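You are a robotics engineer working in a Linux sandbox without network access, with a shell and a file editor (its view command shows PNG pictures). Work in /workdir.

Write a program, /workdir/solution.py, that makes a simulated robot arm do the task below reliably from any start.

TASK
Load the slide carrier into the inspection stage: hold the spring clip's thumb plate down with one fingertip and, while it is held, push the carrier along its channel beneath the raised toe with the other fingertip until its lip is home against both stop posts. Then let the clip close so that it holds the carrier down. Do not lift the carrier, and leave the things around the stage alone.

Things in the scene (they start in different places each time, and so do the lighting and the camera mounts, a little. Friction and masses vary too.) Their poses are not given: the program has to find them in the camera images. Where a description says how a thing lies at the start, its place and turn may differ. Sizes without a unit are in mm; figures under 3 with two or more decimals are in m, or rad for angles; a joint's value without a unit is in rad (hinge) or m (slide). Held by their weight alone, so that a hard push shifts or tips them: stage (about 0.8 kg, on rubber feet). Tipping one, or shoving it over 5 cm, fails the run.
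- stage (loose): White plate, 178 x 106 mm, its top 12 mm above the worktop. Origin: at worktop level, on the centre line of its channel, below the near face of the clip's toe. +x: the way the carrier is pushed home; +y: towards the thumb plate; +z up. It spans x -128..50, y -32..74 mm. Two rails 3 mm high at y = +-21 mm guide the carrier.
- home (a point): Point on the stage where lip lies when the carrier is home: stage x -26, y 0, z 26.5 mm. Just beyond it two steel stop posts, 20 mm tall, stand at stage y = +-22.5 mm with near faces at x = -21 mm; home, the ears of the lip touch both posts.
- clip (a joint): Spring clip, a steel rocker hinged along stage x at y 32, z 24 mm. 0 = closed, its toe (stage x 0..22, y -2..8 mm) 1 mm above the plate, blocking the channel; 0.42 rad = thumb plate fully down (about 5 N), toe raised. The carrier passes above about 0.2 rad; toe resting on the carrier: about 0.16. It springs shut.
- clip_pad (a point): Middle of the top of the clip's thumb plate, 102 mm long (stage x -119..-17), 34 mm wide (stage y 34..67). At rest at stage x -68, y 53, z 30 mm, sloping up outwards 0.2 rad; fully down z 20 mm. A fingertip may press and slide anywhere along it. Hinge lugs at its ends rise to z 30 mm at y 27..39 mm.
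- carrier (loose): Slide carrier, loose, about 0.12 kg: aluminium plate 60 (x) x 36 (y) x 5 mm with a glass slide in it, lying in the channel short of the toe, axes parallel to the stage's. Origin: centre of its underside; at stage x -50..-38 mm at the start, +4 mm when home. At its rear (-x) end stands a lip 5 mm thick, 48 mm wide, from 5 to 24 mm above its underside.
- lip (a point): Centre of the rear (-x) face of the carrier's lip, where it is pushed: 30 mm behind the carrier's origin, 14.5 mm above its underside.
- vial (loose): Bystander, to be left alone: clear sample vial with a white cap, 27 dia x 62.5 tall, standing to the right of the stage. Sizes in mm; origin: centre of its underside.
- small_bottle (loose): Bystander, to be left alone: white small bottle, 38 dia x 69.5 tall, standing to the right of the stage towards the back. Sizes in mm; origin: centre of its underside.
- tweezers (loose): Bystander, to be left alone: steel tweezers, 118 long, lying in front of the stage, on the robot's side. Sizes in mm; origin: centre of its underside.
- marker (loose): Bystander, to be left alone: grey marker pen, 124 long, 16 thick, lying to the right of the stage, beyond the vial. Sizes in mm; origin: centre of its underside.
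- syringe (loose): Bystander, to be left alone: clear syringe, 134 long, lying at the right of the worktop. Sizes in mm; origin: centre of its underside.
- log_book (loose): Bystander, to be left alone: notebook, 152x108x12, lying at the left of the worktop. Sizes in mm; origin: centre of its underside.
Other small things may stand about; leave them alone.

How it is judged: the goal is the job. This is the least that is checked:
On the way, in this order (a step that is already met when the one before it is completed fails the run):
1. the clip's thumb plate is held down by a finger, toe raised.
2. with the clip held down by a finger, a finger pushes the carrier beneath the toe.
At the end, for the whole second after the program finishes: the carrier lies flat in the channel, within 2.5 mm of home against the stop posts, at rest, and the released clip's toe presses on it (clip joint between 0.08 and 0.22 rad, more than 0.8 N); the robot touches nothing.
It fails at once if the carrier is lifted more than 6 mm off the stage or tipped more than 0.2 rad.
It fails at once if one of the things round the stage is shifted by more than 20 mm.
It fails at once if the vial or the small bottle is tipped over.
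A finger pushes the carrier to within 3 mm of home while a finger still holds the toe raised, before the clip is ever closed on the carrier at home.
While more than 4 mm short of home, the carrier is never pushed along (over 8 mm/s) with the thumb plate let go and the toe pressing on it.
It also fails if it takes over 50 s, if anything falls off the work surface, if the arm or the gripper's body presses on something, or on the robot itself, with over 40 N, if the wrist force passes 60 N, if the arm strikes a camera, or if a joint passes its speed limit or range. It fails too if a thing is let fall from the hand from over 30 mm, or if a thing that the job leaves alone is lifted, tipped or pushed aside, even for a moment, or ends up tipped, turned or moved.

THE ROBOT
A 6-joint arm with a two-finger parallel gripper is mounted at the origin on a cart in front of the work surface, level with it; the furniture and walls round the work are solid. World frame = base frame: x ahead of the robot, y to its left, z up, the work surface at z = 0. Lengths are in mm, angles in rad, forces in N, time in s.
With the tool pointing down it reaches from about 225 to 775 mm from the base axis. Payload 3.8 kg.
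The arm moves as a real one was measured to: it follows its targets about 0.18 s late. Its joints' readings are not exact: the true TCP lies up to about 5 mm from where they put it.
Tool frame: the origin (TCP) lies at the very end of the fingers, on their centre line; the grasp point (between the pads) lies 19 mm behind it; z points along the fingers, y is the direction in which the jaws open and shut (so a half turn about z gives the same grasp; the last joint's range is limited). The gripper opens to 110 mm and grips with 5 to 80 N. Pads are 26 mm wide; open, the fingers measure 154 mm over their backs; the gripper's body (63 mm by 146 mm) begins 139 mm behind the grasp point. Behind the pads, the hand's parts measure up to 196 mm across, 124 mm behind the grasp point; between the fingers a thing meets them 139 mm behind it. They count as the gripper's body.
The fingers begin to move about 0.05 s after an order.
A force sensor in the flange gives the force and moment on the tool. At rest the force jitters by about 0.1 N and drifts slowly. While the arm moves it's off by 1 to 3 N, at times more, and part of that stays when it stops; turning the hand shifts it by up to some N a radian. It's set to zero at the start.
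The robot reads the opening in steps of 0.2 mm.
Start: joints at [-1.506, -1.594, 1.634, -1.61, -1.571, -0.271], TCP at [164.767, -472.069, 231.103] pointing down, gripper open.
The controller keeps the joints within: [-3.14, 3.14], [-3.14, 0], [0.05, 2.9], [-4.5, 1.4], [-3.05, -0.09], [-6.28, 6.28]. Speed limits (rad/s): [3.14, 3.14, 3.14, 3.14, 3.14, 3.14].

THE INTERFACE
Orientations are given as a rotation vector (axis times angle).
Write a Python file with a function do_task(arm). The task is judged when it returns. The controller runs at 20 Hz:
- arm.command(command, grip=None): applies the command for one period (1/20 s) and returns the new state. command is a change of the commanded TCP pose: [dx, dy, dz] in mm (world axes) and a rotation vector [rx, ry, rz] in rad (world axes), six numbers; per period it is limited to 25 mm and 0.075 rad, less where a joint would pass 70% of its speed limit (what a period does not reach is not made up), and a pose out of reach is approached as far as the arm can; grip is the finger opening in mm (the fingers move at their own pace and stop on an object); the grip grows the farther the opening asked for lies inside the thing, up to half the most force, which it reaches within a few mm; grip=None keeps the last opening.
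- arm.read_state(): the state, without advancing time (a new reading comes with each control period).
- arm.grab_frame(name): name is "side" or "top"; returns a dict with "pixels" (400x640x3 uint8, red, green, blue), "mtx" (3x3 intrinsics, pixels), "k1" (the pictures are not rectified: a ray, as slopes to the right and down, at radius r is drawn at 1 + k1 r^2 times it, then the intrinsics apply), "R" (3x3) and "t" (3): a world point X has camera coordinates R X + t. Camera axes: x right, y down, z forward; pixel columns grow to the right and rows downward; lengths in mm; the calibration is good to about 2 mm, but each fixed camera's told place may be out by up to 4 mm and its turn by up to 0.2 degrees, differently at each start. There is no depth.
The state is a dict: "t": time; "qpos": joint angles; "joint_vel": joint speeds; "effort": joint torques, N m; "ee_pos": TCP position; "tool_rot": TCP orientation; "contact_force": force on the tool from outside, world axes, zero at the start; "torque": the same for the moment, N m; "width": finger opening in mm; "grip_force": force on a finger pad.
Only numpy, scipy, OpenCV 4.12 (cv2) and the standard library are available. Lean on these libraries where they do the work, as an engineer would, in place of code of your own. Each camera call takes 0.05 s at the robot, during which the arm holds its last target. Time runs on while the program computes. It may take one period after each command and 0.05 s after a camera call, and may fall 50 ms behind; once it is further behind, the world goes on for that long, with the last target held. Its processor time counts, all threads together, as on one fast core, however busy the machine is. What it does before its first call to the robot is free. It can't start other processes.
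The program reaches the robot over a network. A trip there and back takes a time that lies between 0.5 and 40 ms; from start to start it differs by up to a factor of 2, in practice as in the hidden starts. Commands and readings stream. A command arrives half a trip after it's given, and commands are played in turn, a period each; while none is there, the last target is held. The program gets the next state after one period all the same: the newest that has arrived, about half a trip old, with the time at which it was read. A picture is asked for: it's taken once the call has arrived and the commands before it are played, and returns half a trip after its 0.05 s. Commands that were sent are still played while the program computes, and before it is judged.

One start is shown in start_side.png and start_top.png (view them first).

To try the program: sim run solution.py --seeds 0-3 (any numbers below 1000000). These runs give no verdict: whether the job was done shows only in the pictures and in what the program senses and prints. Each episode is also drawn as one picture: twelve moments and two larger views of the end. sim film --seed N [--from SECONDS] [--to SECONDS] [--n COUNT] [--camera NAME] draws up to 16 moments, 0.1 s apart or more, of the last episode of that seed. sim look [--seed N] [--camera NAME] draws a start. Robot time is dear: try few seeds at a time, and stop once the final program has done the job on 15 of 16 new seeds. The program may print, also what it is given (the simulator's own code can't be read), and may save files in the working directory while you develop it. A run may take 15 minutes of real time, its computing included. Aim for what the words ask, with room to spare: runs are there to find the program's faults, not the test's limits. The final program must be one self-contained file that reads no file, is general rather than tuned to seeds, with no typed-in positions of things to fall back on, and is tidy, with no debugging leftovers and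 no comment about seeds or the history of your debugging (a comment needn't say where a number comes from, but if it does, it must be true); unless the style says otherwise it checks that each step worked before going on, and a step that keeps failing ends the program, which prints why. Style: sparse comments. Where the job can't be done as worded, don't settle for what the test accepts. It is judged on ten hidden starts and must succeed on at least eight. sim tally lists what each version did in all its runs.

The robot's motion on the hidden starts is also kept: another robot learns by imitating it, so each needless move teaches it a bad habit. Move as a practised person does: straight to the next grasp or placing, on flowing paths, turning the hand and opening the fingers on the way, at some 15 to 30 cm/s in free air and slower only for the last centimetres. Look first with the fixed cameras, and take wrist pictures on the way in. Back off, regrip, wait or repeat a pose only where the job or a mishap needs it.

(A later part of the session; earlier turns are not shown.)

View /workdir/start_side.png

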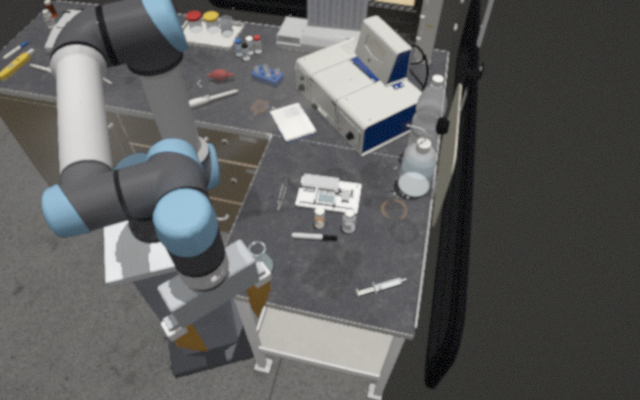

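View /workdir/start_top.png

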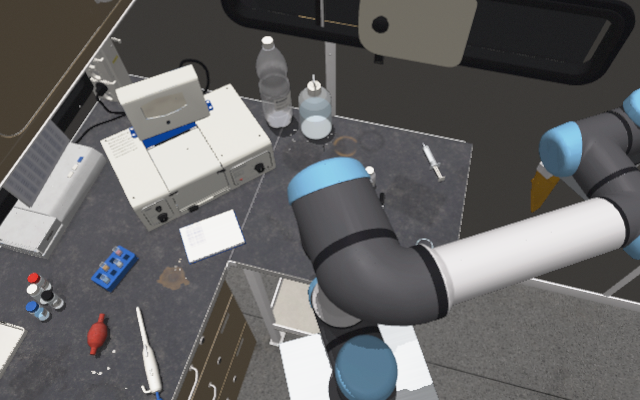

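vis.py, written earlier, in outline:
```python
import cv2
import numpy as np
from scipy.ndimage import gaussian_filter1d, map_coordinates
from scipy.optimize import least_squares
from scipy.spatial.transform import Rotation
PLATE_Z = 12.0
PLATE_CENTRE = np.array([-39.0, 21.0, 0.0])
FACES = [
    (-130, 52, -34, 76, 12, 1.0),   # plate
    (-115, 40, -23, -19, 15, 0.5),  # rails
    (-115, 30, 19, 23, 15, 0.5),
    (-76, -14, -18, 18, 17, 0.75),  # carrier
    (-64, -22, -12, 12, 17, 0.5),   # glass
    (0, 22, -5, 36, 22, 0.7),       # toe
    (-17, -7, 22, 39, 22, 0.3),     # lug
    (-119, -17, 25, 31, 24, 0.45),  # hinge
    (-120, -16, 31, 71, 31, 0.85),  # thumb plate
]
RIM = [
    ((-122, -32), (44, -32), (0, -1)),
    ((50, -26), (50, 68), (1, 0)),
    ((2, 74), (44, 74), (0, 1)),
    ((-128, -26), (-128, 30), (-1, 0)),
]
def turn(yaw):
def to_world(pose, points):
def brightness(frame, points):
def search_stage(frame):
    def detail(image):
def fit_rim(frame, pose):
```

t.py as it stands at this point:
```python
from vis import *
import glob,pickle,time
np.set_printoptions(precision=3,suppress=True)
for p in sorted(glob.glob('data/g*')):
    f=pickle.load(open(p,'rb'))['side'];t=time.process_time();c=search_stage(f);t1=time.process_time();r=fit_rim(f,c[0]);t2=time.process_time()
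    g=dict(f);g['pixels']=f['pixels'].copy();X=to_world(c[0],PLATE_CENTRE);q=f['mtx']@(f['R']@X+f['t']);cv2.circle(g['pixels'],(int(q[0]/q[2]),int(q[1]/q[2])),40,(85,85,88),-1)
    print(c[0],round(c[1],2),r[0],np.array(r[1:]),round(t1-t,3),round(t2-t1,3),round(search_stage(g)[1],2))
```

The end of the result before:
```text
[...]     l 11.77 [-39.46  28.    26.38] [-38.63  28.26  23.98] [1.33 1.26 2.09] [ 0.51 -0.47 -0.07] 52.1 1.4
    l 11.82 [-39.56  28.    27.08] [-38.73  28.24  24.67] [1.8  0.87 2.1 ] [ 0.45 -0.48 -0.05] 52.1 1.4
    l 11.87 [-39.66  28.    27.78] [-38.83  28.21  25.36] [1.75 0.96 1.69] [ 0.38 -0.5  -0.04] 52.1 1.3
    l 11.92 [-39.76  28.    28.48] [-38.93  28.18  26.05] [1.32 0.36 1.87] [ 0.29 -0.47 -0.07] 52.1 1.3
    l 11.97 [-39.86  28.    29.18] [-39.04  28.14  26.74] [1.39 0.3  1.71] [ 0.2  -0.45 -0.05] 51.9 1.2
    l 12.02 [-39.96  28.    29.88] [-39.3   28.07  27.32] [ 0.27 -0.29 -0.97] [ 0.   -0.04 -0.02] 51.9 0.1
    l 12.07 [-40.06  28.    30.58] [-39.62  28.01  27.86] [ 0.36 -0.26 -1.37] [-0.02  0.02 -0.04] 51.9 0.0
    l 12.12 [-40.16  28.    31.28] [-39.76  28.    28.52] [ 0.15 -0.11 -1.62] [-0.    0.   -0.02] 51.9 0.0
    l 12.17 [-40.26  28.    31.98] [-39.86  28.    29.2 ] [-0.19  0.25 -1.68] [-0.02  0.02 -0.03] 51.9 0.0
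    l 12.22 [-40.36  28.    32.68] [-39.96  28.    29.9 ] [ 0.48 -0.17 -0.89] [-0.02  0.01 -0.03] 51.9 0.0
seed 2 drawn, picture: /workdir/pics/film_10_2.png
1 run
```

```bash
cd /workdir; cat > t.py <<'E'
from vis import *
import pickle
d=pickle.load(open('data/e.pkl','rb'));f=d['top'];p=fit_rim(f,d['pose']);print(p);p=p[0]
x,y=np.meshgrid(np.arange(-150,70,1/5),np.arange(100,-50,-1/5))
im=cv2.cvtColor(brightness(f,to_world(p,np.dstack([x,y,0*x+36]))).astype('u1'),cv2.COLOR_GRAY2BGR)
cv2.rectangle(im,((150-26)*5,(100-24)*5),((150-21)*5,124*5),(0,0,255))
cv2.imwrite('z.png',im)
E
python3 t.py; sim film --seed 2 --from 4.5 --to 12.5 --n 6 --camera top
```

View /workdir/z.png

```text
(array([ 524.57799639, -121.98434709,   -0.66626556]), np.float64(0.9915254237288136), np.float64(0.9967874671975196))
picture: /workdir/pics/part_0_2.png
```

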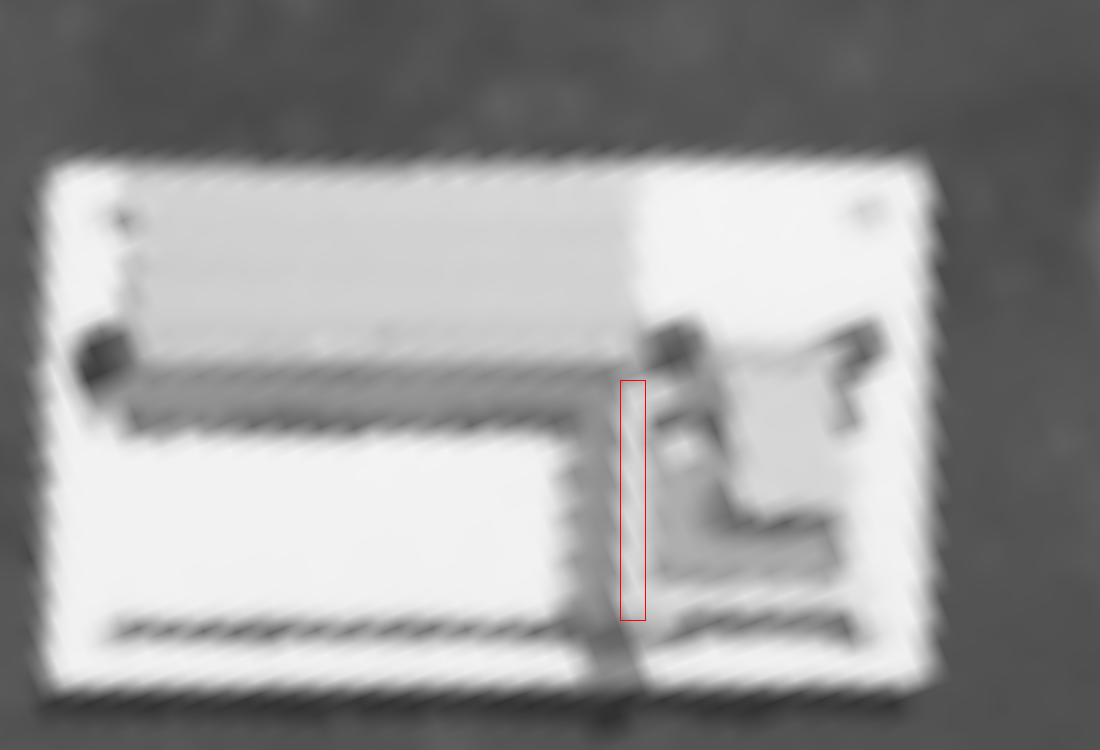

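```bash
cd /workdir; cat > solution.py <<'E'
"""Load the slide carrier: one fingertip holds the clip open while the other pushes it home.

A stage pose is (x, y, yaw) in the world. Units: mm, rad, N, s.
"""
import cv2
import numpy as np
from scipy.interpolate import BPoly
from scipy.ndimage import gaussian_filter1d, map_coordinates
from scipy.optimize import least_squares
from scipy.spatial.transform import Rotation

PERIOD = 0.05

# The stage, in its own frame.
PLATE_Z = 12.0
PLATE_CENTRE = np.array([-39.0, 21.0, 0.0])
CLIP_RANGE = 0.42
# Upward faces in drawing order: x0, x1, y0, y1, z, brightness.
FACES = [
    (-130, 52, -34, 76, 12, 1.0),   # plate
    (-115, 40, -23, -19, 15, 0.5),  # rails
    (-115, 30, 19, 23, 15, 0.5),
    (-76, -14, -18, 18, 17, 0.75),  # carrier
    (-64, -22, -12, 12, 17, 0.5),   # glass
    (0, 22, -5, 36, 22, 0.7),       # toe
    (-17, -7, 22, 39, 22, 0.3),     # lug
    (-119, -17, 25, 31, 24, 0.45),  # hinge
    (-120, -16, 31, 71, 31, 0.85),  # thumb plate
]
# Stretches of the plate's rim clear of the clip: start, end, outward normal.
RIM = [
    ((-122, -32), (44, -32), (0, -1)),
    ((50, -26), (50, 68), (1, 0)),
    ((2, 74), (44, 74), (0, 1)),
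    ((-128, -26), (-128, 30), (-1, 0)),
]

# The TCP in the stage frame, with one finger over the thumb plate and one in the channel.
OPENING = 52.0
ABOVE_CLIP = np.array([-105.0, 27.0, 42.0])
HOME_X = -38.0
HOME_TOLERANCE = 12.0
LOWEST_Z = 8.0
CLEAR_Z = 85.0
GOOD_STROKE = (9.0, 13.0)
MIN_STROKE = 5.0

FREE_SPEED, PUSH_SPEED, TOUCH_SPEED, FEEL_SPEED = 280.0, 60.0, 24.0, 10.0
FREE_ACCEL, PUSH_ACCEL = 700.0, 250.0
PAD_TOUCH = 0.25
PAD_STOP = 0.8
PAD_STIFFNESS = 1.0
WRIST_LIMIT = 30.0


class StepFailed(Exception):
    pass


def turn(yaw):
    return Rotation.from_euler("z", yaw).as_matrix()


def to_world(pose, points):
    return np.asarray(points, float) @ turn(pose[2]).T + [pose[0], pose[1], 0.0]


def to_stage(pose, points):
    return (np.asarray(points, float) - [pose[0], pose[1], 0.0]) @ turn(pose[2])


def brightness(frame, points):
    """Grey level of the picture at the given world points."""
    cam = points @ np.asarray(frame["R"]).T + frame["t"]
    ray = cam[..., :2] / cam[..., 2:]
    ray = ray * (1 + frame["k1"] * (ray ** 2).sum(-1, keepdims=True))
    mtx = np.asarray(frame["mtx"])
    pixel = ray @ mtx[:2, :2].T + mtx[:2, 2]
    grey = cv2.cvtColor(frame["pixels"], cv2.COLOR_RGB2GRAY)
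    return map_coordinates(grey, [pixel[..., 1], pixel[..., 0]], np.float32, order=1)


def stage_candidates(frame):
    """Rough poses, best first, from matching a drawing of the stage to a plan of the worktop."""
    cell, half, fine = 4.0, 32, 4
    grid = np.stack(np.meshgrid(np.arange(100, 920, cell), np.arange(-560, 560, cell),
                                [PLATE_Z]), -1)[:, :, 0]
    sight = grid.mean((0, 1)) + np.asarray(frame["R"]).T @ frame["t"]

    def detail(image):
        return image - cv2.GaussianBlur(image, None, 4)

    def draw(yaw):
        image = np.zeros(((2 * half + 1) * fine,) * 2, np.float32)
        axes = turn(yaw)
        for x0, x1, y0, y1, z, value in FACES:
            corners = np.array([[x0, y0, 0], [x1, y0, 0], [x1, y1, 0], [x0, y1, 0]])
            corners = (corners - PLATE_CENTRE) @ axes.T + sight * (PLATE_Z - z) / sight[2]
            corners = (corners[:, :2] / cell + half + 0.5) * fine
            cv2.fillConvexPoly(image, corners.astype(np.int32), value)
        image = cv2.resize(image, None, fx=1 / fine, fy=1 / fine, interpolation=cv2.INTER_AREA)
        return cv2.GaussianBlur(image, None, 0.8)

    plan = brightness(frame, grid)
    plan_detail = detail(plan)
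    # The middle is matched on its own too: by outline alone a notebook looks much the same.
    middle = np.s_[23:-23, 23:-23]
    yaws = np.linspace(-np.pi, np.pi, 100, endpoint=False)
    scores = np.array([
        0.7 * cv2.matchTemplate(plan_detail, detail(drawing), cv2.TM_CCOEFF_NORMED)
        + 0.3 * cv2.matchTemplate(plan[middle], drawing[middle], cv2.TM_CCOEFF_NORMED)
        for drawing in map(draw, yaws)])
    best = scores.max(0)
    while best.max() > 0.35:
        col, row = cv2.minMaxLoc(best)[3]
        yaw = yaws[scores[:, row, col].argmax()]
        origin = grid[row + half, col + half] - turn(yaw) @ PLATE_CENTRE
        yield np.array([origin[0], origin[1], yaw])
        cv2.circle(best, (col, row), half // 2, 0.0, -1)


def fit_rim(frame, pose):
    """Refine a pose on the plate's rim. None unless all four sides are seen where they belong."""
    points, normals, sides = [], [], []
    for side, (start, end, normal) in enumerate(RIM):
        for x, y in np.linspace(start, end, int(np.hypot(*np.subtract(end, start)) / 3)):
            points.append((x, y, PLATE_Z))
            normals.append((*normal, 0.0))
            sides.append(side)
    spacing = 0.25
    for reach in (16.0, 5.0):
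        offsets = np.arange(-reach, reach, spacing)
        outward = normals @ turn(pose[2]).T
        lines = to_world(pose, points)[:, None] + offsets[:, None] * outward[:, None]
        # A running maximum from outside inwards hides the dark rails and shadows on the plate.
        profile = np.maximum.accumulate(brightness(frame, lines)[:, ::-1], axis=1)[:, ::-1]
        fall = -gaussian_filter1d(profile, 1 / spacing, axis=1, order=1, mode="nearest") / spacing
        edge = lines[np.arange(len(lines)), fall.argmax(1)]
        sharp = fall.max(1) > 6.0

        # The fourth unknown is how far the white plate blooms past its rim.
        def gaps(p):
            return np.append(sharp * (((edge - to_world(p, points)) * outward).sum(1) - p[3]), p[3])

        fit = least_squares(gaps, [*pose, 0.0], loss="cauchy", f_scale=reach / 10,
                            x_scale=[1, 1, 0.01, 1], max_nfev=25, ftol=1e-4)
        pose = fit.x[:3]
    seen = np.bincount(sides, sharp & (np.abs(fit.fun[:-1]) < 1.5)) / np.bincount(sides)
    return pose if seen.min() > 0.4 and abs(fit.x[3]) < 4.0 else None


def find_stage(arm):
    for _ in range(3):
        frame = arm.grab_frame("side")
        for candidate in stage_candidates(frame):
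            pose = fit_rim(frame, candidate)
            if pose is not None:
                return pose
    raise StepFailed("the stage was not found in the side camera's picture")


def next_speed(speed, remaining, cruise, final, accel):
    """Speed up towards cruise, and brake in time to be at final when nothing remains."""
    return min(speed + accel * PERIOD, cruise,
               np.sqrt(final ** 2 + 2 * accel * max(remaining - speed * PERIOD / 2, 0.0)))


class Hand:
    """Drives the TCP by positions in the stage frame."""

    def __init__(self, arm, stage):
        self.arm, self.stage = arm, stage
        self.state = arm.read_state()
        self.world_target = np.array(self.state["ee_pos"], float)

    @property
    def position(self):
        return to_stage(self.stage, self.state["ee_pos"])

    @property
    def target(self):
        return to_stage(self.stage, self.world_target)

    @property
    def load(self):
        """Pad force: it also responds to the fingertips, and is steadier than the wrist's."""
        return self.state["grip_force"]

    def go(self, target, rotation=(0.0, 0.0, 0.0)):
        target = to_world(self.stage, target)
        self.state = self.arm.command(np.r_[target - self.world_target, rotation], OPENING)
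        self.world_target = target

    def check_wrist(self):
        if np.linalg.norm(self.state["contact_force"]) > WRIST_LIMIT:
            raise StepFailed("the hand ran into something")

    def glide(self, goal, speed=0.0):
        while (remaining := np.linalg.norm(goal - self.target)) > 0.01:
            speed = next_speed(speed, remaining, FREE_SPEED, FEEL_SPEED, FREE_ACCEL)
            self.go(self.target + (goal - self.target) * min(1.0, speed * PERIOD / remaining))


def refine_stage(hand):
    """Average in the top camera's view, as the two cameras err independently."""
    pose = fit_rim(hand.arm.grab_frame("top"), hand.stage)
    if pose is None:
        print("No clear top view of the stage; going by the side camera.")
    else:
        hand.stage = (hand.stage + pose) / 2


def approach(hand):
    """Sweep over the bystanders and down to the clip in one curve, turning the hand on the way."""
    start = hand.world_target
    tool = Rotation.from_rotvec(hand.state["tool_rot"])
    rotation = min(((Rotation.from_euler(axes, [np.pi, hand.stage[2]]) * tool.inv()).as_rotvec()
                    for axes in ("xz", "yz")), key=np.linalg.norm)

    def plan():
        first = to_stage(hand.stage, start)
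        controls = np.array([first, first + (ABOVE_CLIP - first) * [0.5, 0.5, 0.0],
                             ABOVE_CLIP + [0.0, 0.0, 120.0], ABOVE_CLIP])
        path = BPoly(controls[:, None], [0, 1])(np.linspace(0, 1, 200))
        return path, np.r_[0.0, np.linalg.norm(np.diff(path, axis=0), axis=1).cumsum()]

    def swing(point):
        return abs(np.arctan2(point[1], point[0]) - np.arctan2(start[1], start[0]))

    path, arc = plan()
    progress, turned, speed, looked = 0.0, 0.0, 0.0, False
    while progress < 1.0:
        speed = next_speed(speed, (1 - progress) * arc[-1], FREE_SPEED, TOUCH_SPEED, FREE_ACCEL)
        progress = min(1.0, progress + speed * PERIOD / arc[-1])
        share = np.sin(min(1.0, progress / 0.85) * np.pi / 2)
        hand.go([np.interp(progress * arc[-1], arc, axis) for axis in path.T],
                (share - turned) * rotation)
        turned = share
        hand.check_wrist()
        # Midway the elbow has uncovered the stage and the hand does not hide it yet.
        if not looked and swing(hand.state["ee_pos"]) > swing(to_world(hand.stage, ABOVE_CLIP)) / 2:
            refine_stage(hand)
            path, arc = plan()
            looked = True


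def press(hand):
    """Descend to a firm stop. Returns the heights of the first touch and of the stop."""
    touch_z = None
    while hand.target[2] > LOWEST_Z:
        last_z, last_load = hand.position[2], hand.load
        speed = TOUCH_SPEED if touch_z is None else FEEL_SPEED
        hand.go(hand.target - [0.0, 0.0, speed * PERIOD])
        z, rise = hand.position[2], hand.load - last_load
        if hand.load < PAD_TOUCH:
            touch_z = None
        elif touch_z is None:
            touch_z = (z + last_z) / 2
        if touch_z is not None:
            # Taking up the spring's preload feels firm too, but only briefly and lightly.
            past_preload = touch_z - last_z > 2.0 or hand.load > 3.5
            if past_preload and rise > max(PAD_STIFFNESS * (last_z - z), PAD_TOUCH):
                return touch_z, last_z
        hand.check_wrist()
    raise StepFailed("the fingers met nothing where the thumb plate should be")


def open_clip(hand):
    """Hold the thumb plate just off its bottom stop. Returns its height at rest and its stroke."""
    for tries_left in (2, 1, 0):
        touch_z, stop_z = press(hand)
        hand.go([*hand.target[:2], stop_z + 0.8])
        if touch_z - stop_z > MIN_STROKE:
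            return touch_z, touch_z - stop_z
        if tries_left:
            if stop_z > 32.0:
                obstacle, shift = "carrier's lip", [-10.0, 0.0, 0.0]
            elif stop_z > 20.0:
                obstacle, shift = "clip's hinge", [0.0, 12.0, 0.0]
            else:
                obstacle, shift = "stage beside the thumb plate", [0.0, -12.0, 0.0]
            print(f"A finger seems to have landed on the {obstacle}; pressing again.")
            hand.glide(np.r_[hand.target[:2], ABOVE_CLIP[2]])
            hand.glide(hand.target + shift)
    raise StepFailed("the thumb plate did not give way in three presses")


def push_home(hand, stroke):
    """Slide along the thumb plate until the carrier meets the posts. Returns the TCP's x there."""
    # The stroke tells how far from the hinge the finger is; steer away from the plate's edges.
    lane = hand.target[1] + (np.clip(stroke, *GOOD_STROKE) - stroke) / CLIP_RANGE
    speed, loads = 0.0, [hand.load]
    while hand.position[0] < HOME_X + HOME_TOLERANCE:
        speed = next_speed(speed, HOME_X - 6.0 - hand.target[0], PUSH_SPEED, FEEL_SPEED, PUSH_ACCEL)
        ahead = speed * PERIOD
        across = np.clip(lane - hand.target[1], -0.3 * ahead, 0.3 * ahead)
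        hand.go(hand.target + [ahead, across, -0.2 * across])
        hand.check_wrist()
        if hand.load < PAD_TOUCH:
            raise StepFailed("the finger slipped off the thumb plate")
        if hand.load > np.median(loads[-12:]) + PAD_STOP:
            short = HOME_X - hand.position[0]
            if short > HOME_TOLERANCE:
                raise StepFailed(f"the carrier jammed about {short:.0f} mm short of home")
            return hand.position[0]
        loads.append(hand.load)
    raise StepFailed("the stop posts were not felt")


def release(hand):
    """Ease off the lip, let the clip rise gently and lift clear. Returns where the touch ended."""
    hand.go([hand.position[0] - 1.5, hand.target[1], hand.position[2]])
    last_z = hand.position[2]
    while hand.load > PAD_TOUCH and hand.target[2] < ABOVE_CLIP[2]:
        last_z = hand.position[2]
        hand.go(hand.target + np.array([-0.15, 0.0, 1.0]) * TOUCH_SPEED * PERIOD)
    parting_z = (last_z + hand.position[2]) / 2
    hand.glide(np.r_[hand.target[:2], max(hand.target[2], CLEAR_Z)], TOUCH_SPEED)
    return parting_z


def load_carrier(arm):
    hand = Hand(arm, find_stage(arm))
    try:
        approach(hand)
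        rest_z, stroke = open_clip(hand)
        stop_x = push_home(hand, stroke)
    finally:
        parting_z = release(hand)
    clip_angle = CLIP_RANGE * (rest_z - parting_z) / stroke
    if not 0.06 < clip_angle < 0.27:
        raise StepFailed(f"the clip did not settle on the carrier (about {clip_angle:.2f} rad)")
    print(f"Carrier loaded: thumb plate pressed {stroke:.1f} mm, posts met {stop_x - HOME_X:+.1f} mm "
          f"from where they were seen, clip resting at about {clip_angle:.2f} rad.")


def do_task(arm):
    try:
        load_carrier(arm)
    except StepFailed as reason:
        print(f"Stopped: {reason}.")
E
cat > t.py <<'E'
import glob,pickle,time
src=open('solution.py').read().replace("        yield np.array","        k=scores[:,row,col].argmax();print('  score %.2f flip %.2f'%(best.max(),np.roll(scores,-k,0)[20:80,row-8:row+8,col-8:col+8].max()),end=' ')\n        yield np.array")
exec(src)
for p in sorted(glob.glob('data/g*')):
    f=pickle.load(open(p,'rb'))['side'];print(p)
    for c in stage_candidates(f): print(c.round(2),fit_rim(f,c))
E
python3 t.py
cat > wrap.txt <<'E'

import pickle
_task=do_task
class Rec:
    def __init__(s,a): s.a=a;s.log=[];s.fr=[]
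    def command(s,c,g=None): r=s.a.command(c,g);s.log.append((c,r));return r
    def read_state(s): return s.a.read_state()
    def grab_frame(s,n): f=s.a.grab_frame(n);s.fr.append((n,f));return f
def do_task(arm):
    r=Rec(arm);_task(r);print('t',arm.read_state()['t'])
    for i in range(3):s=arm.command([0,0,15,0,0,0])
    d=np.array([330,-280,220])-s['ee_pos']
    for i in range(20):arm.command(np.r_[d/20,0,0,0])
    for i in range(3):arm.command(np.zeros(6))
    k="%08d"%(int(abs(r.fr[0][1]['t'][0])*1e5)%10**8);print(k)
    pickle.dump(dict(log=r.log,fr=r.fr,end=arm.grab_frame('top')),open(f'data/r{k}.pkl','wb'))
E
cat solution.py wrap.txt > dev.py; sim run dev.py --seeds 0-5
```

```text
data/g47549771.pkl
  score 0.72 flip 0.38 [ 5.0406e+02 -1.5319e+02 -5.0000e-01] [ 5.05305285e+02 -1.50353701e+02 -4.70939272e-01]
  score 0.39 flip 0.36 [498.51 292.24   1.63] None
  score 0.36 flip 0.19 [489.65  -8.39   2.7 ] None
seed 0: ran (8.7 s, 0.12 s of it while the program computed)
  peaks (forces smoothed over 0.04 s; joint_speed as a share of its limit): {'wrist_N': 10.05, 'joint_speed': 0.29}
  printed:
    Stopped: the carrier jammed about 67 mm short of home.
    t 6.0167
    47914288
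seed 1: ran (9.87 s, 0.12 s of it while the program computed)
  peaks (forces smoothed over 0.04 s; joint_speed as a share of its limit): {'wrist_N': 10.53, 'joint_speed': 0.25}
  printed:
    Carrier loaded: thumb plate pressed 10.6 mm, posts met +0.0 mm from where they were seen, clip resting at about 0.15 rad.
    t 7.1917
    48502256
seed 2: ran (8.65 s, 0.12 s of it while the program computed)
  peaks (forces smoothed over 0.04 s; joint_speed as a share of its limit): {'wrist_N': 8.82, 'joint_speed': 0.22}
  printed:
    Stopped: the carrier jammed about 67 mm short of home.
    t 5.9667
    49098785
seed 3: ran (9.55 s, 0.1 s of it while the program computed)
  peaks (forces smoothed over 0.04 s; joint_speed as a share of its limit): {'wrist_N': 11.9, 'joint_speed': 0.2}
  printed:
    Carrier loaded: thumb plate pressed 10.0 mm, posts met -2.0 mm from where they were seen, clip resting at about 0.13 rad.
    t 6.875
    49104746
seed 4: ran (8.18 s, 0.1 s of it while the program computed)
  peaks (forces smoothed over 0.04 s; joint_speed as a share of its limit): {'wrist_N': 11.68, 'joint_speed': 0.2}
  printed:
    Stopped: the carrier jammed about 67 mm short of home.
    t 5.4917
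    49925172
seed 5: ran (8.17 s, 0.08 s of it while the program computed)
  peaks (forces smoothed over 0.04 s; joint_speed as a share of its limit): {'wrist_N': 9.67, 'joint_speed': 0.21}
  printed:
    Stopped: the carrier jammed about 67 mm short of home.
    t 5.4833
    47549771
seed 0 drawn, picture: /workdir/pics/film_16_0.png
seed 1 drawn, picture: /workdir/pics/film_16_1.png
seed 2 drawn, picture: /workdir/pics/film_16_2.png
seed 3 drawn, picture: /workdir/pics/film_16_3.png
seed 4 drawn, picture: /workdir/pics/film_16_4.png
seed 5 drawn, picture: /workdir/pics/film_16_5.png
6 run
Traceback (most recent call last):
  File "/workdir/t.py", line 6, in <module>
    for c in stage_candidates(f): print(c.round(2),fit_rim(f,c))
             ~~~~~~~~~~~~~~~~^^^
  File "<string>", line 118, in stage_candidates
ValueError: zero-size array to reduction operation maximum which has no identity
```

```bash
cd /workdir; sed -i 's/row-8:row+8,col-8:col+8/max(0,row-8):row+8,max(0,col-8):col+8/' t.py; python3 t.py | cut -c1-130
cat > lg.py <<'E'
import sys,pickle
from solution import *
np.set_printoptions(precision=2,suppress=True,linewidth=200)
d=pickle.load(open(f'data/r{sys.argv[1]}.pkl','rb'));f=d['fr'][0][1];p=fit_rim(f,next(stage_candidates(f)));p=(p+fit_rim(d['fr'][1][1],p))/2
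l=None
for c,s in d['log'][int(sys.argv[2]):int(sys.argv[3])]:
    v=0 if l is None else np.linalg.norm(s['ee_pos']-l['ee_pos'])/max(1e-3,s['t']-l['t']);l=s
    print('%.2f'%s['t'],to_stage(p,s['ee_pos']),'v%.0f'%v,'%.2f'%s['grip_force'],s['contact_force']@turn(p[2]))
E
python3 lg.py 47914288 68 95; echo; python3 lg.py 49104746 0 200
```

```text
data/g47549771.pkl
  score 0.72 flip 0.38 [ 5.0406e+02 -1.5319e+02 -5.0000e-01] [ 5.05305285e+02 -1.50353701e+02 -4.70939272e-01]
  score 0.39 flip 0.36 [498.51 292.24   1.63] None
  score 0.36 flip 0.19 [489.65  -8.39   2.7 ] None
  score 0.36 flip 0.25 [2.6932e+02 4.1205e+02 1.3000e-01] None
data/g47914288.pkl
  score 0.64 flip 0.45 [554.05 -38.01  -0.75] [554.99939564 -37.55461572  -0.7271124 ]
  score 0.46 flip 0.36 [481.   335.     1.57] None
  score 0.39 flip 0.26 [ 704.09 -191.21   -2.2 ] None
  score 0.37 flip 0.22 [621.36 209.    -1.32] None
  score 0.35 flip 0.16 [601.36 281.    -1.32] None
data/g48250231.pkl
  score 0.72 flip 0.34 [ 5.0053e+02 -4.9880e+01 -3.8000e-01] [ 4.98287110e+02 -5.03721032e+01 -3.88173730e-01]
  score 0.37 flip 0.32 [469.96 187.45  -1.82] None
  score 0.36 flip 0.19 [477.65  91.61   2.7 ] None
  score 0.36 flip 0.22 [ 254.51 -147.76    1.63] None
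  score 0.36 flip 0.23 [399.98 205.4   -1.88] None
  score 0.35 flip 0.32 [ 429.76 -322.68   -2.95] None
data/g48469594.pkl
  score 0.68 flip 0.43 [485.68 -50.63  -0.57] [486.89696496 -49.20475123  -0.52576277]
  score 0.52 flip 0.37 [478.64 323.     1.82] None
  score 0.36 flip 0.20 [621.36 213.    -1.32] None
  score 0.36 flip 0.19 [482.32  94.63   2.58] None
  score 0.36 flip 0.30 [ 473.36 -363.     -1.32] None
data/g48502256.pkl
  score 0.68 flip 0.40 [ 5.4532e+02 -1.1995e+02  1.3000e-01] [ 5.47509487e+02 -1.18107062e+02  1.58707884e-01]
  score 0.44 flip 0.36 [505.88 296.53   1.19] None
  score 0.36 flip 0.19 [625.36 201.    -1.32] None
data/g49098785.pkl
  score 0.52 flip 0.45 [ 520.66 -117.04   -0.69] [ 523.03773597 -117.03308483   -0.65118553]
  score 0.45 flip 0.35 [471.94 286.37   1.38] None
  score 0.38 flip 0.21 [625.36 213.    -1.32] None
  score 0.35 flip 0.26 [ 696.09 -195.21   -2.2 ] None
  score 0.35 flip 0.17 [532.79  23.91   2.51] None
  score 0.35 flip 0.24 [2.7732e+02 4.1205e+02 1.3000e-01] None
data/g49104746.pkl
  score 0.75 flip 0.38 [ 5.6637e+02 -1.8794e+02 -1.9000e-01] [ 5.66750923e+02 -1.88983182e+02 -1.86287003e-01]
  score 0.52 flip 0.34 [462.64 339.     1.82] None
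  score 0.37 flip 0.18 [625.36 201.    -1.32] None
  score 0.36 flip 0.19 [513.63 -56.06   2.95] None
  score 0.35 flip 0.17 [605.36 277.    -1.32] None
data/g49925172.pkl
  score 0.69 flip 0.39 [ 568.66 -161.04   -0.69] [ 568.86145138 -158.12330469   -0.6642386 ]
  score 0.44 flip 0.40 [466.68 193.76  -1.38] None
3.72 [-104.99   26.99   32.36] v0 0.00 [-2.46 -2.25 -0.14]
3.77 [-104.99   27.01   31.16] v24 0.00 [-2.17 -2.34  0.21]
3.82 [-104.97   27.03   29.98] v24 1.15 [-2.05 -1.84  2.67]
3.87 [-104.9    27.15   28.89] v22 1.30 [-2.8  -1.78  2.74]
3.92 [-104.89   27.23   27.77] v22 1.44 [-3.   -1.08  2.64]
3.97 [-104.88   27.28   26.78] v20 1.56 [-3.08 -1.15  3.05]
4.02 [-104.88   27.32   25.96] v17 1.66 [-3.67 -0.7   3.56]
4.07 [-104.87   27.35   25.26] v14 1.74 [-3.31 -0.53  4.24]
4.12 [-104.87   27.37   24.65] v12 1.82 [-2.64 -0.74  3.77]
4.17 [-104.86   27.38   24.09] v11 1.88 [-3.15 -0.86  3.82]
4.22 [-104.85   27.39   23.55] v11 1.94 [-2.78 -0.25  4.3 ]
4.27 [-104.85   27.39   23.03] v10 2.00 [-2.72 -0.67  4.08]
4.32 [-104.85   27.38   22.52] v10 2.06 [-3.15 -0.54  3.9 ]
4.37 [-104.84   27.38   22.02] v10 2.12 [-3.29 -1.11  3.74]
4.42 [-104.83   27.37   21.52] v10 2.17 [-3.42 -1.01  4.15]
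4.47 [-104.83   27.35   21.02] v10 2.23 [-3.2  -1.24  4.11]
4.52 [-104.83   27.34   20.51] v10 2.28 [-3.14 -1.62  4.58]
4.57 [-104.81   27.32   20.02] v10 2.33 [-2.93 -1.64  4.82]
4.62 [-104.79   27.33   19.55] v9 3.38 [-3.56 -2.45  6.94]
4.67 [-104.72   27.39   19.16] v8 4.53 [-4.02 -2.84  9.17]
4.72 [-104.68   27.43   18.91] v5 5.36 [-4.56 -2.57 10.93]
4.77 [-104.7    27.39   19.31] v8 3.98 [-4.33 -2.86  8.15]
4.82 [-104.69   27.34   19.81] v10 2.51 [-3.86 -2.07  5.25]
4.87 [-104.91   27.35   19.9 ] v5 2.31 [-2.54 -2.08  4.6 ]
4.92 [-105.22   27.29   20.06] v7 2.27 [-1.25 -1.16  4.27]
4.97 [-105.43   27.31   20.57] v11 2.20 [-0.63 -1.21  4.04]
5.02 [-105.64   27.34   21.33] v16 2.10 [-0.23 -1.28  3.6 ]

0.21 [-339.99 -355.26  231.1 ] v0 0.00 [-0.18 -0.    0.2 ]
0.26 [-339.92 -355.17  231.1 ] v2 0.00 [-0.19 -0.08  0.01]
0.31 [-339.62 -354.65  231.08] v12 0.00 [-0.31 -0.25 -0.4 ]
0.36 [-338.82 -353.34  231.05] v31 0.00 [-0.49 -1.33 -0.9 ]
0.41 [-337.34 -350.96  231.01] v56 0.00 [-0.63 -1.01 -0.73]
0.46 [-335.08 -347.31  230.93] v86 0.00 [-1.1  -2.37 -0.36]
0.51 [-331.95 -342.38  230.87] v117 0.00 [-1.48 -2.19  0.17]
0.56 [-327.95 -336.03  230.72] v150 0.00 [-1.24 -1.52  0.51]
0.61 [-323.01 -328.25  230.47] v184 0.00 [-1.58 -0.88  0.74]
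0.66 [-317.21 -319.1   230.08] v217 0.00 [-1.01 -0.49 -0.04]
0.71 [-310.78 -308.92  229.53] v241 0.00 [-0.63 -0.49 -0.67]
0.76 [-303.94 -298.07  228.8 ] v257 0.00 [-1.27 -0.93 -0.37]
0.81 [-296.88 -286.81  227.89] v266 0.00 [-0.77  0.12 -1.94]
0.86 [-289.69 -275.3   226.78] v272 0.00 [-0.51  1.2  -0.57]
0.91 [-282.45 -263.66  225.47] v275 0.00 [-0.67  0.94 -0.65]
0.96 [-275.18 -251.96  223.98] v277 0.00 [-0.78 -0.05 -0.45]
1.01 [-267.91 -240.22  222.28] v278 0.00 [-0.72  0.1  -0.8 ]
1.06 [-260.64 -228.48  220.38] v279 0.00 [-0.72  0.45 -1.57]
1.11 [-253.38 -216.75  218.28] v279 0.00 [ 0.2  -0.18 -0.85]
1.16 [-246.14 -205.03  215.97] v279 0.00 [-0.53  0.41 -0.71]
1.21 [-238.92 -193.36  213.45] v279 0.00 [-0.85 -0.7  -0.31]
1.26 [-231.72 -181.7   210.7 ] v279 0.00 [-0.75 -1.14 -0.44]
1.31 [-224.55 -170.1   207.72] v279 0.00 [-0.49 -0.38  0.17]
1.36 [-217.41 -158.54  204.51] v279 0.00 [-1.1  -1.35  0.83]
1.48 [-201.92 -133.03  196.52] v265 0.00 [ 0.91  1.51 -1.2 ]
1.52 [-197.32 -125.16  193.9 ] v190 0.00 [-1.81 -1.72 -0.39]
1.57 [-192.53 -117.26  191.04] v193 0.00 [-2.06 -1.64  0.57]
1.62 [-187.13 -108.39  187.61] v219 0.00 [-2.18 -1.31  0.56]
1.68 [-181.2   -98.74  183.54] v241 0.00 [-0.85 -1.03  0.52]
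1.73 [-174.93  -88.6   178.88] v256 0.00 [ 0.04 -0.99  1.22]
1.77 [-168.51  -78.2   173.71] v265 0.00 [-1.06 -0.8   0.34]
1.82 [-162.03  -67.72  168.05] v271 0.00 [-1.3  -0.63  0.47]
1.88 [-155.58  -57.29  161.89] v274 0.00 [-0.65 -0.76 -0.97]
1.93 [-149.22  -47.01  155.21] v276 0.00 [-0.79 -0.88 -0.4 ]
1.98 [-143.    -36.95  147.97] v277 0.00 [-0.83 -0.94  0.62]
2.02 [-136.99  -27.21  140.11] v278 0.00 [-2.18 -0.02  0.76]
2.08 [-131.23  -17.88  131.58] v278 0.00 [-2.25  0.37  0.55]
2.12 [-125.8    -9.08  122.31] v278 0.00 [-1.32 -0.11  0.87]
2.17 [-120.82   -0.98  112.29] v276 0.00 [-1.51  0.74 -0.68]
2.23 [-116.51    6.18  101.76] v269 0.00 [-0.53  0.27  0.32]
2.27 [-112.99   12.17   91.18] v253 0.00 [ 0.07  1.07 -0.65]
2.33 [-110.32   16.89   81.02] v230 0.00 [-0.17  0.82 -0.48]
2.38 [-108.4    20.39   71.72] v202 0.00 [-1.03  0.49 -0.28]
2.42 [-107.13   22.86   63.57] v172 0.00 [-0.65 -0.19 -0.27]
2.48 [-106.33   24.51   56.81] v140 0.00 [-0.87 -0.22 -0.96]
2.52 [-105.87   25.55   51.57] v107 0.00 [-1.61 -0.24 -0.71]
2.58 [-105.58   26.17   47.78] v77 0.00 [-1.44 -0.07 -0.87]
2.62 [-105.37   26.53   45.06] v55 0.00 [-0.79  0.14 -1.  ]
2.67 [-105.15   26.71   43.05] v40 0.00 [-1.26 -0.05 -0.88]
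2.73 [-105.11   26.84   41.28] v36 0.00 [-0.95  0.07 -0.47]
2.77 [-105.07   26.91   39.76] v30 0.00 [-0.85 -0.23  0.08]
2.83 [-105.04   26.95   38.38] v27 0.00 [-1.16 -0.07  0.01]
2.88 [-105.02   26.97   37.08] v26 0.00 [-1.03 -0.78  0.05]
2.92 [-105.01   26.98   35.83] v25 0.00 [-1.19 -0.44 -0.38]
2.98 [-105.     26.99   34.6 ] v25 0.00 [-1.13 -0.36 -0.5 ]
3.02 [-105.     26.99   33.38] v24 0.00 [-1.13 -0.5  -0.01]
3.08 [-104.99   27.     32.17] v24 0.00 [-1.7  -0.69  0.25]
3.12 [-105.     27.     30.96] v24 0.00 [-1.58 -0.09 -0.11]
3.17 [-104.97   27.     29.77] v24 1.20 [-1.73  0.58  2.46]
3.23 [-104.9    27.04   28.65] v23 1.36 [-1.48  0.29  3.14]
3.27 [-104.88   27.1    27.52] v23 1.52 [-1.98  1.51  2.79]
3.33 [-104.88   27.15   26.53] v20 1.65 [-1.88  1.24  3.22]
3.38 [-104.87   27.19   25.72] v16 1.75 [-1.8   1.41  3.38]
3.42 [-104.87   27.21   25.03] v14 1.84 [-2.11  1.71  3.34]
3.48 [-104.86   27.21   24.42] v12 1.92 [-1.6   2.1   3.62]
3.52 [-104.85   27.22   23.86] v11 1.99 [-1.75  1.59  3.65]
3.58 [-104.85   27.22   23.33] v11 2.06 [-2.27  1.82  4.05]
3.62 [-104.84   27.21   22.81] v10 2.12 [-2.05  1.61  3.61]
3.67 [-104.84   27.21   22.3 ] v10 2.19 [-2.27  1.43  3.82]
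3.73 [-104.83   27.2    21.8 ] v10 2.25 [-2.26  1.92  4.27]
3.77 [-104.82   27.17   21.31] v10 2.31 [-2.07  1.56  4.21]
3.83 [-104.82   27.15   20.82] v10 2.36 [-2.11  1.4   4.33]
3.88 [-104.81   27.13   20.32] v10 2.42 [-2.32  1.14  4.44]
3.92 [-104.8    27.1    19.84] v10 3.16 [-2.16  1.59  6.29]
3.98 [-104.72   27.07   19.43] v8 4.53 [-3.21  1.34  9.16]
4.03 [-104.7    27.07   19.25] v4 5.21 [-3.29  1.3   9.77]
4.08 [-104.72   27.09   19.69] v9 3.63 [-3.76  1.31  7.2 ]
4.12 [-104.62   27.12   20.17] v10 2.38 [-3.78  1.16  4.65]
4.17 [-104.19   27.15   20.53] v11 2.35 [-4.3   1.48  4.32]
4.22 [-103.27   27.15   20.77] v19 2.32 [-4.66  1.23  4.36]
4.28 [-101.77   27.12   20.96] v30 2.31 [-4.26  0.82  4.15]
4.33 [-99.76  27.1   21.03] v40 2.29 [-4.97  0.34  3.64]
4.38 [-97.36  27.07  21.14] v48 2.28 [-4.66  0.21  4.5 ]
4.42 [-94.73  27.06  21.19] v53 2.28 [-4.85  0.88  4.28]
4.47 [-91.99  27.05  21.21] v55 2.28 [-4.54  1.12  4.67]
4.53 [-89.12  27.05  21.22] v57 2.33 [-4.73  0.65  4.36]
4.58 [-86.19  27.05  21.23] v59 2.40 [-5.24  0.97  4.12]
4.62 [-83.24  27.06  21.22] v59 2.45 [-5.52  1.2   4.27]
4.67 [-80.25  27.05  21.24] v60 2.44 [-5.27  0.62  4.17]
4.72 [-77.27  27.05  21.23] v60 2.44 [-4.95  0.99  3.87]
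4.78 [-74.28  27.05  21.24] v60 2.44 [-5.33  0.52  3.61]
4.83 [-71.28  27.05  21.25] v60 2.44 [-5.39  1.16  4.18]
4.88 [-68.28  27.05  21.25] v60 2.44 [-4.92  1.33  3.61]
4.92 [-65.28  27.05  21.25] v60 2.44 [-4.62  0.66  3.38]
4.97 [-62.28  27.05  21.25] v60 2.44 [-5.54  0.84  3.98]
5.03 [-59.28  27.05  21.26] v60 2.44 [-4.22  0.56  3.83]
5.08 [-56.3   27.05  21.26] v60 2.43 [-3.64  0.18  4.14]
5.12 [-53.45  27.05  21.26] v57 2.42 [-4.28  0.61  4.11]
5.17 [-50.89  27.05  21.26] v51 2.42 [-4.62  0.26  3.72]
5.22 [-48.73  27.04  21.32] v43 2.42 [-4.62  0.17  4.11]
5.28 [-47.07  27.05  21.27] v33 2.43 [-4.69  0.82  3.89]
5.33 [-45.83  27.06  21.24] v25 2.43 [-4.38  0.47  4.34]
5.38 [-44.87  27.07  21.23] v19 2.43 [-4.74  0.34  3.95]
5.42 [-44.1   27.08  21.22] v15 2.43 [-5.03  0.71  4.3 ]
5.47 [-43.43  27.08  21.23] v13 2.43 [-4.95  0.51  3.78]
5.53 [-42.84  27.08  21.23] v12 2.43 [-4.42  0.64  3.94]
5.58 [-42.27  27.08  21.23] v11 2.43 [-4.71  0.65  4.21]
5.62 [-41.73  27.08  21.24] v11 2.44 [-4.55  0.57  4.05]
5.67 [-41.22  27.07  21.25] v10 2.43 [-4.28  0.46  4.43]
5.72 [-40.71  27.08  21.24] v10 2.43 [-4.35  0.22  4.78]
5.78 [-40.23  27.09  21.24] v10 2.93 [-4.49  0.85  4.35]
5.83 [-40.01  27.08  21.14] v5 4.84 [-9.37  1.12  6.64]
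5.88 [-39.82  27.07  21.05] v4 5.95 [-12.2    1.07   7.27]
5.92 [-39.55  27.03  21.06] v6 5.14 [-9.56  0.65  6.25]
5.97 [-39.85  26.99  21.2 ] v7 2.73 [-3.7   0.42  3.06]
6.03 [-40.18  27.04  21.71] v12 2.13 [-1.84  0.65  3.51]
6.08 [-40.53  27.05  22.49] v17 2.03 [-0.38  0.69  3.5 ]
6.12 [-40.87  27.05  23.43] v20 1.90 [0.02 0.65 2.9 ]
6.17 [-41.17  27.02  24.46] v21 1.77 [0.47 0.33 3.08]
6.22 [-41.42  26.99  25.57] v23 1.62 [0.34 0.08 2.45]
6.28 [-41.67  26.95  26.69] v23 0.86 [ 0.35 -0.25  1.14]
6.33 [-42.23  26.97  27.62] v22 0.00 [-1.43  0.04 -0.86]
6.38 [-42.57  27.    28.66] v22 0.00 [-1.37  0.2  -1.34]
6.42 [-42.8   27.01  29.9 ] v25 0.00 [-1.05 -0.36 -1.11]
6.47 [-42.99  27.03  31.66] v35 0.00 [-1.42 -0.55 -1.29]
6.53 [-43.14  27.04  34.35] v54 0.00 [-1.92 -0.15 -1.77]
6.58 [-43.21  27.05  38.32] v79 0.00 [-1.28  0.16 -1.51]
6.62 [-43.23  27.03  43.73] v108 0.00 [-1.38  0.79 -1.56]
6.67 [-43.14  27.    50.47] v135 0.00 [-1.44  0.42 -1.14]
6.72 [-42.98  26.95  57.76] v146 0.00 [-0.8   0.43 -1.03]
6.78 [-42.84  26.91  64.74] v140 0.00 [-0.95  0.45 -0.1 ]
6.83 [-42.77  26.89  70.83] v122 0.00 [-1.49 -0.42 -0.68]
6.88 [-42.75  26.88  75.67] v97 0.00 [-1.32 -0.19 -0.09]
```

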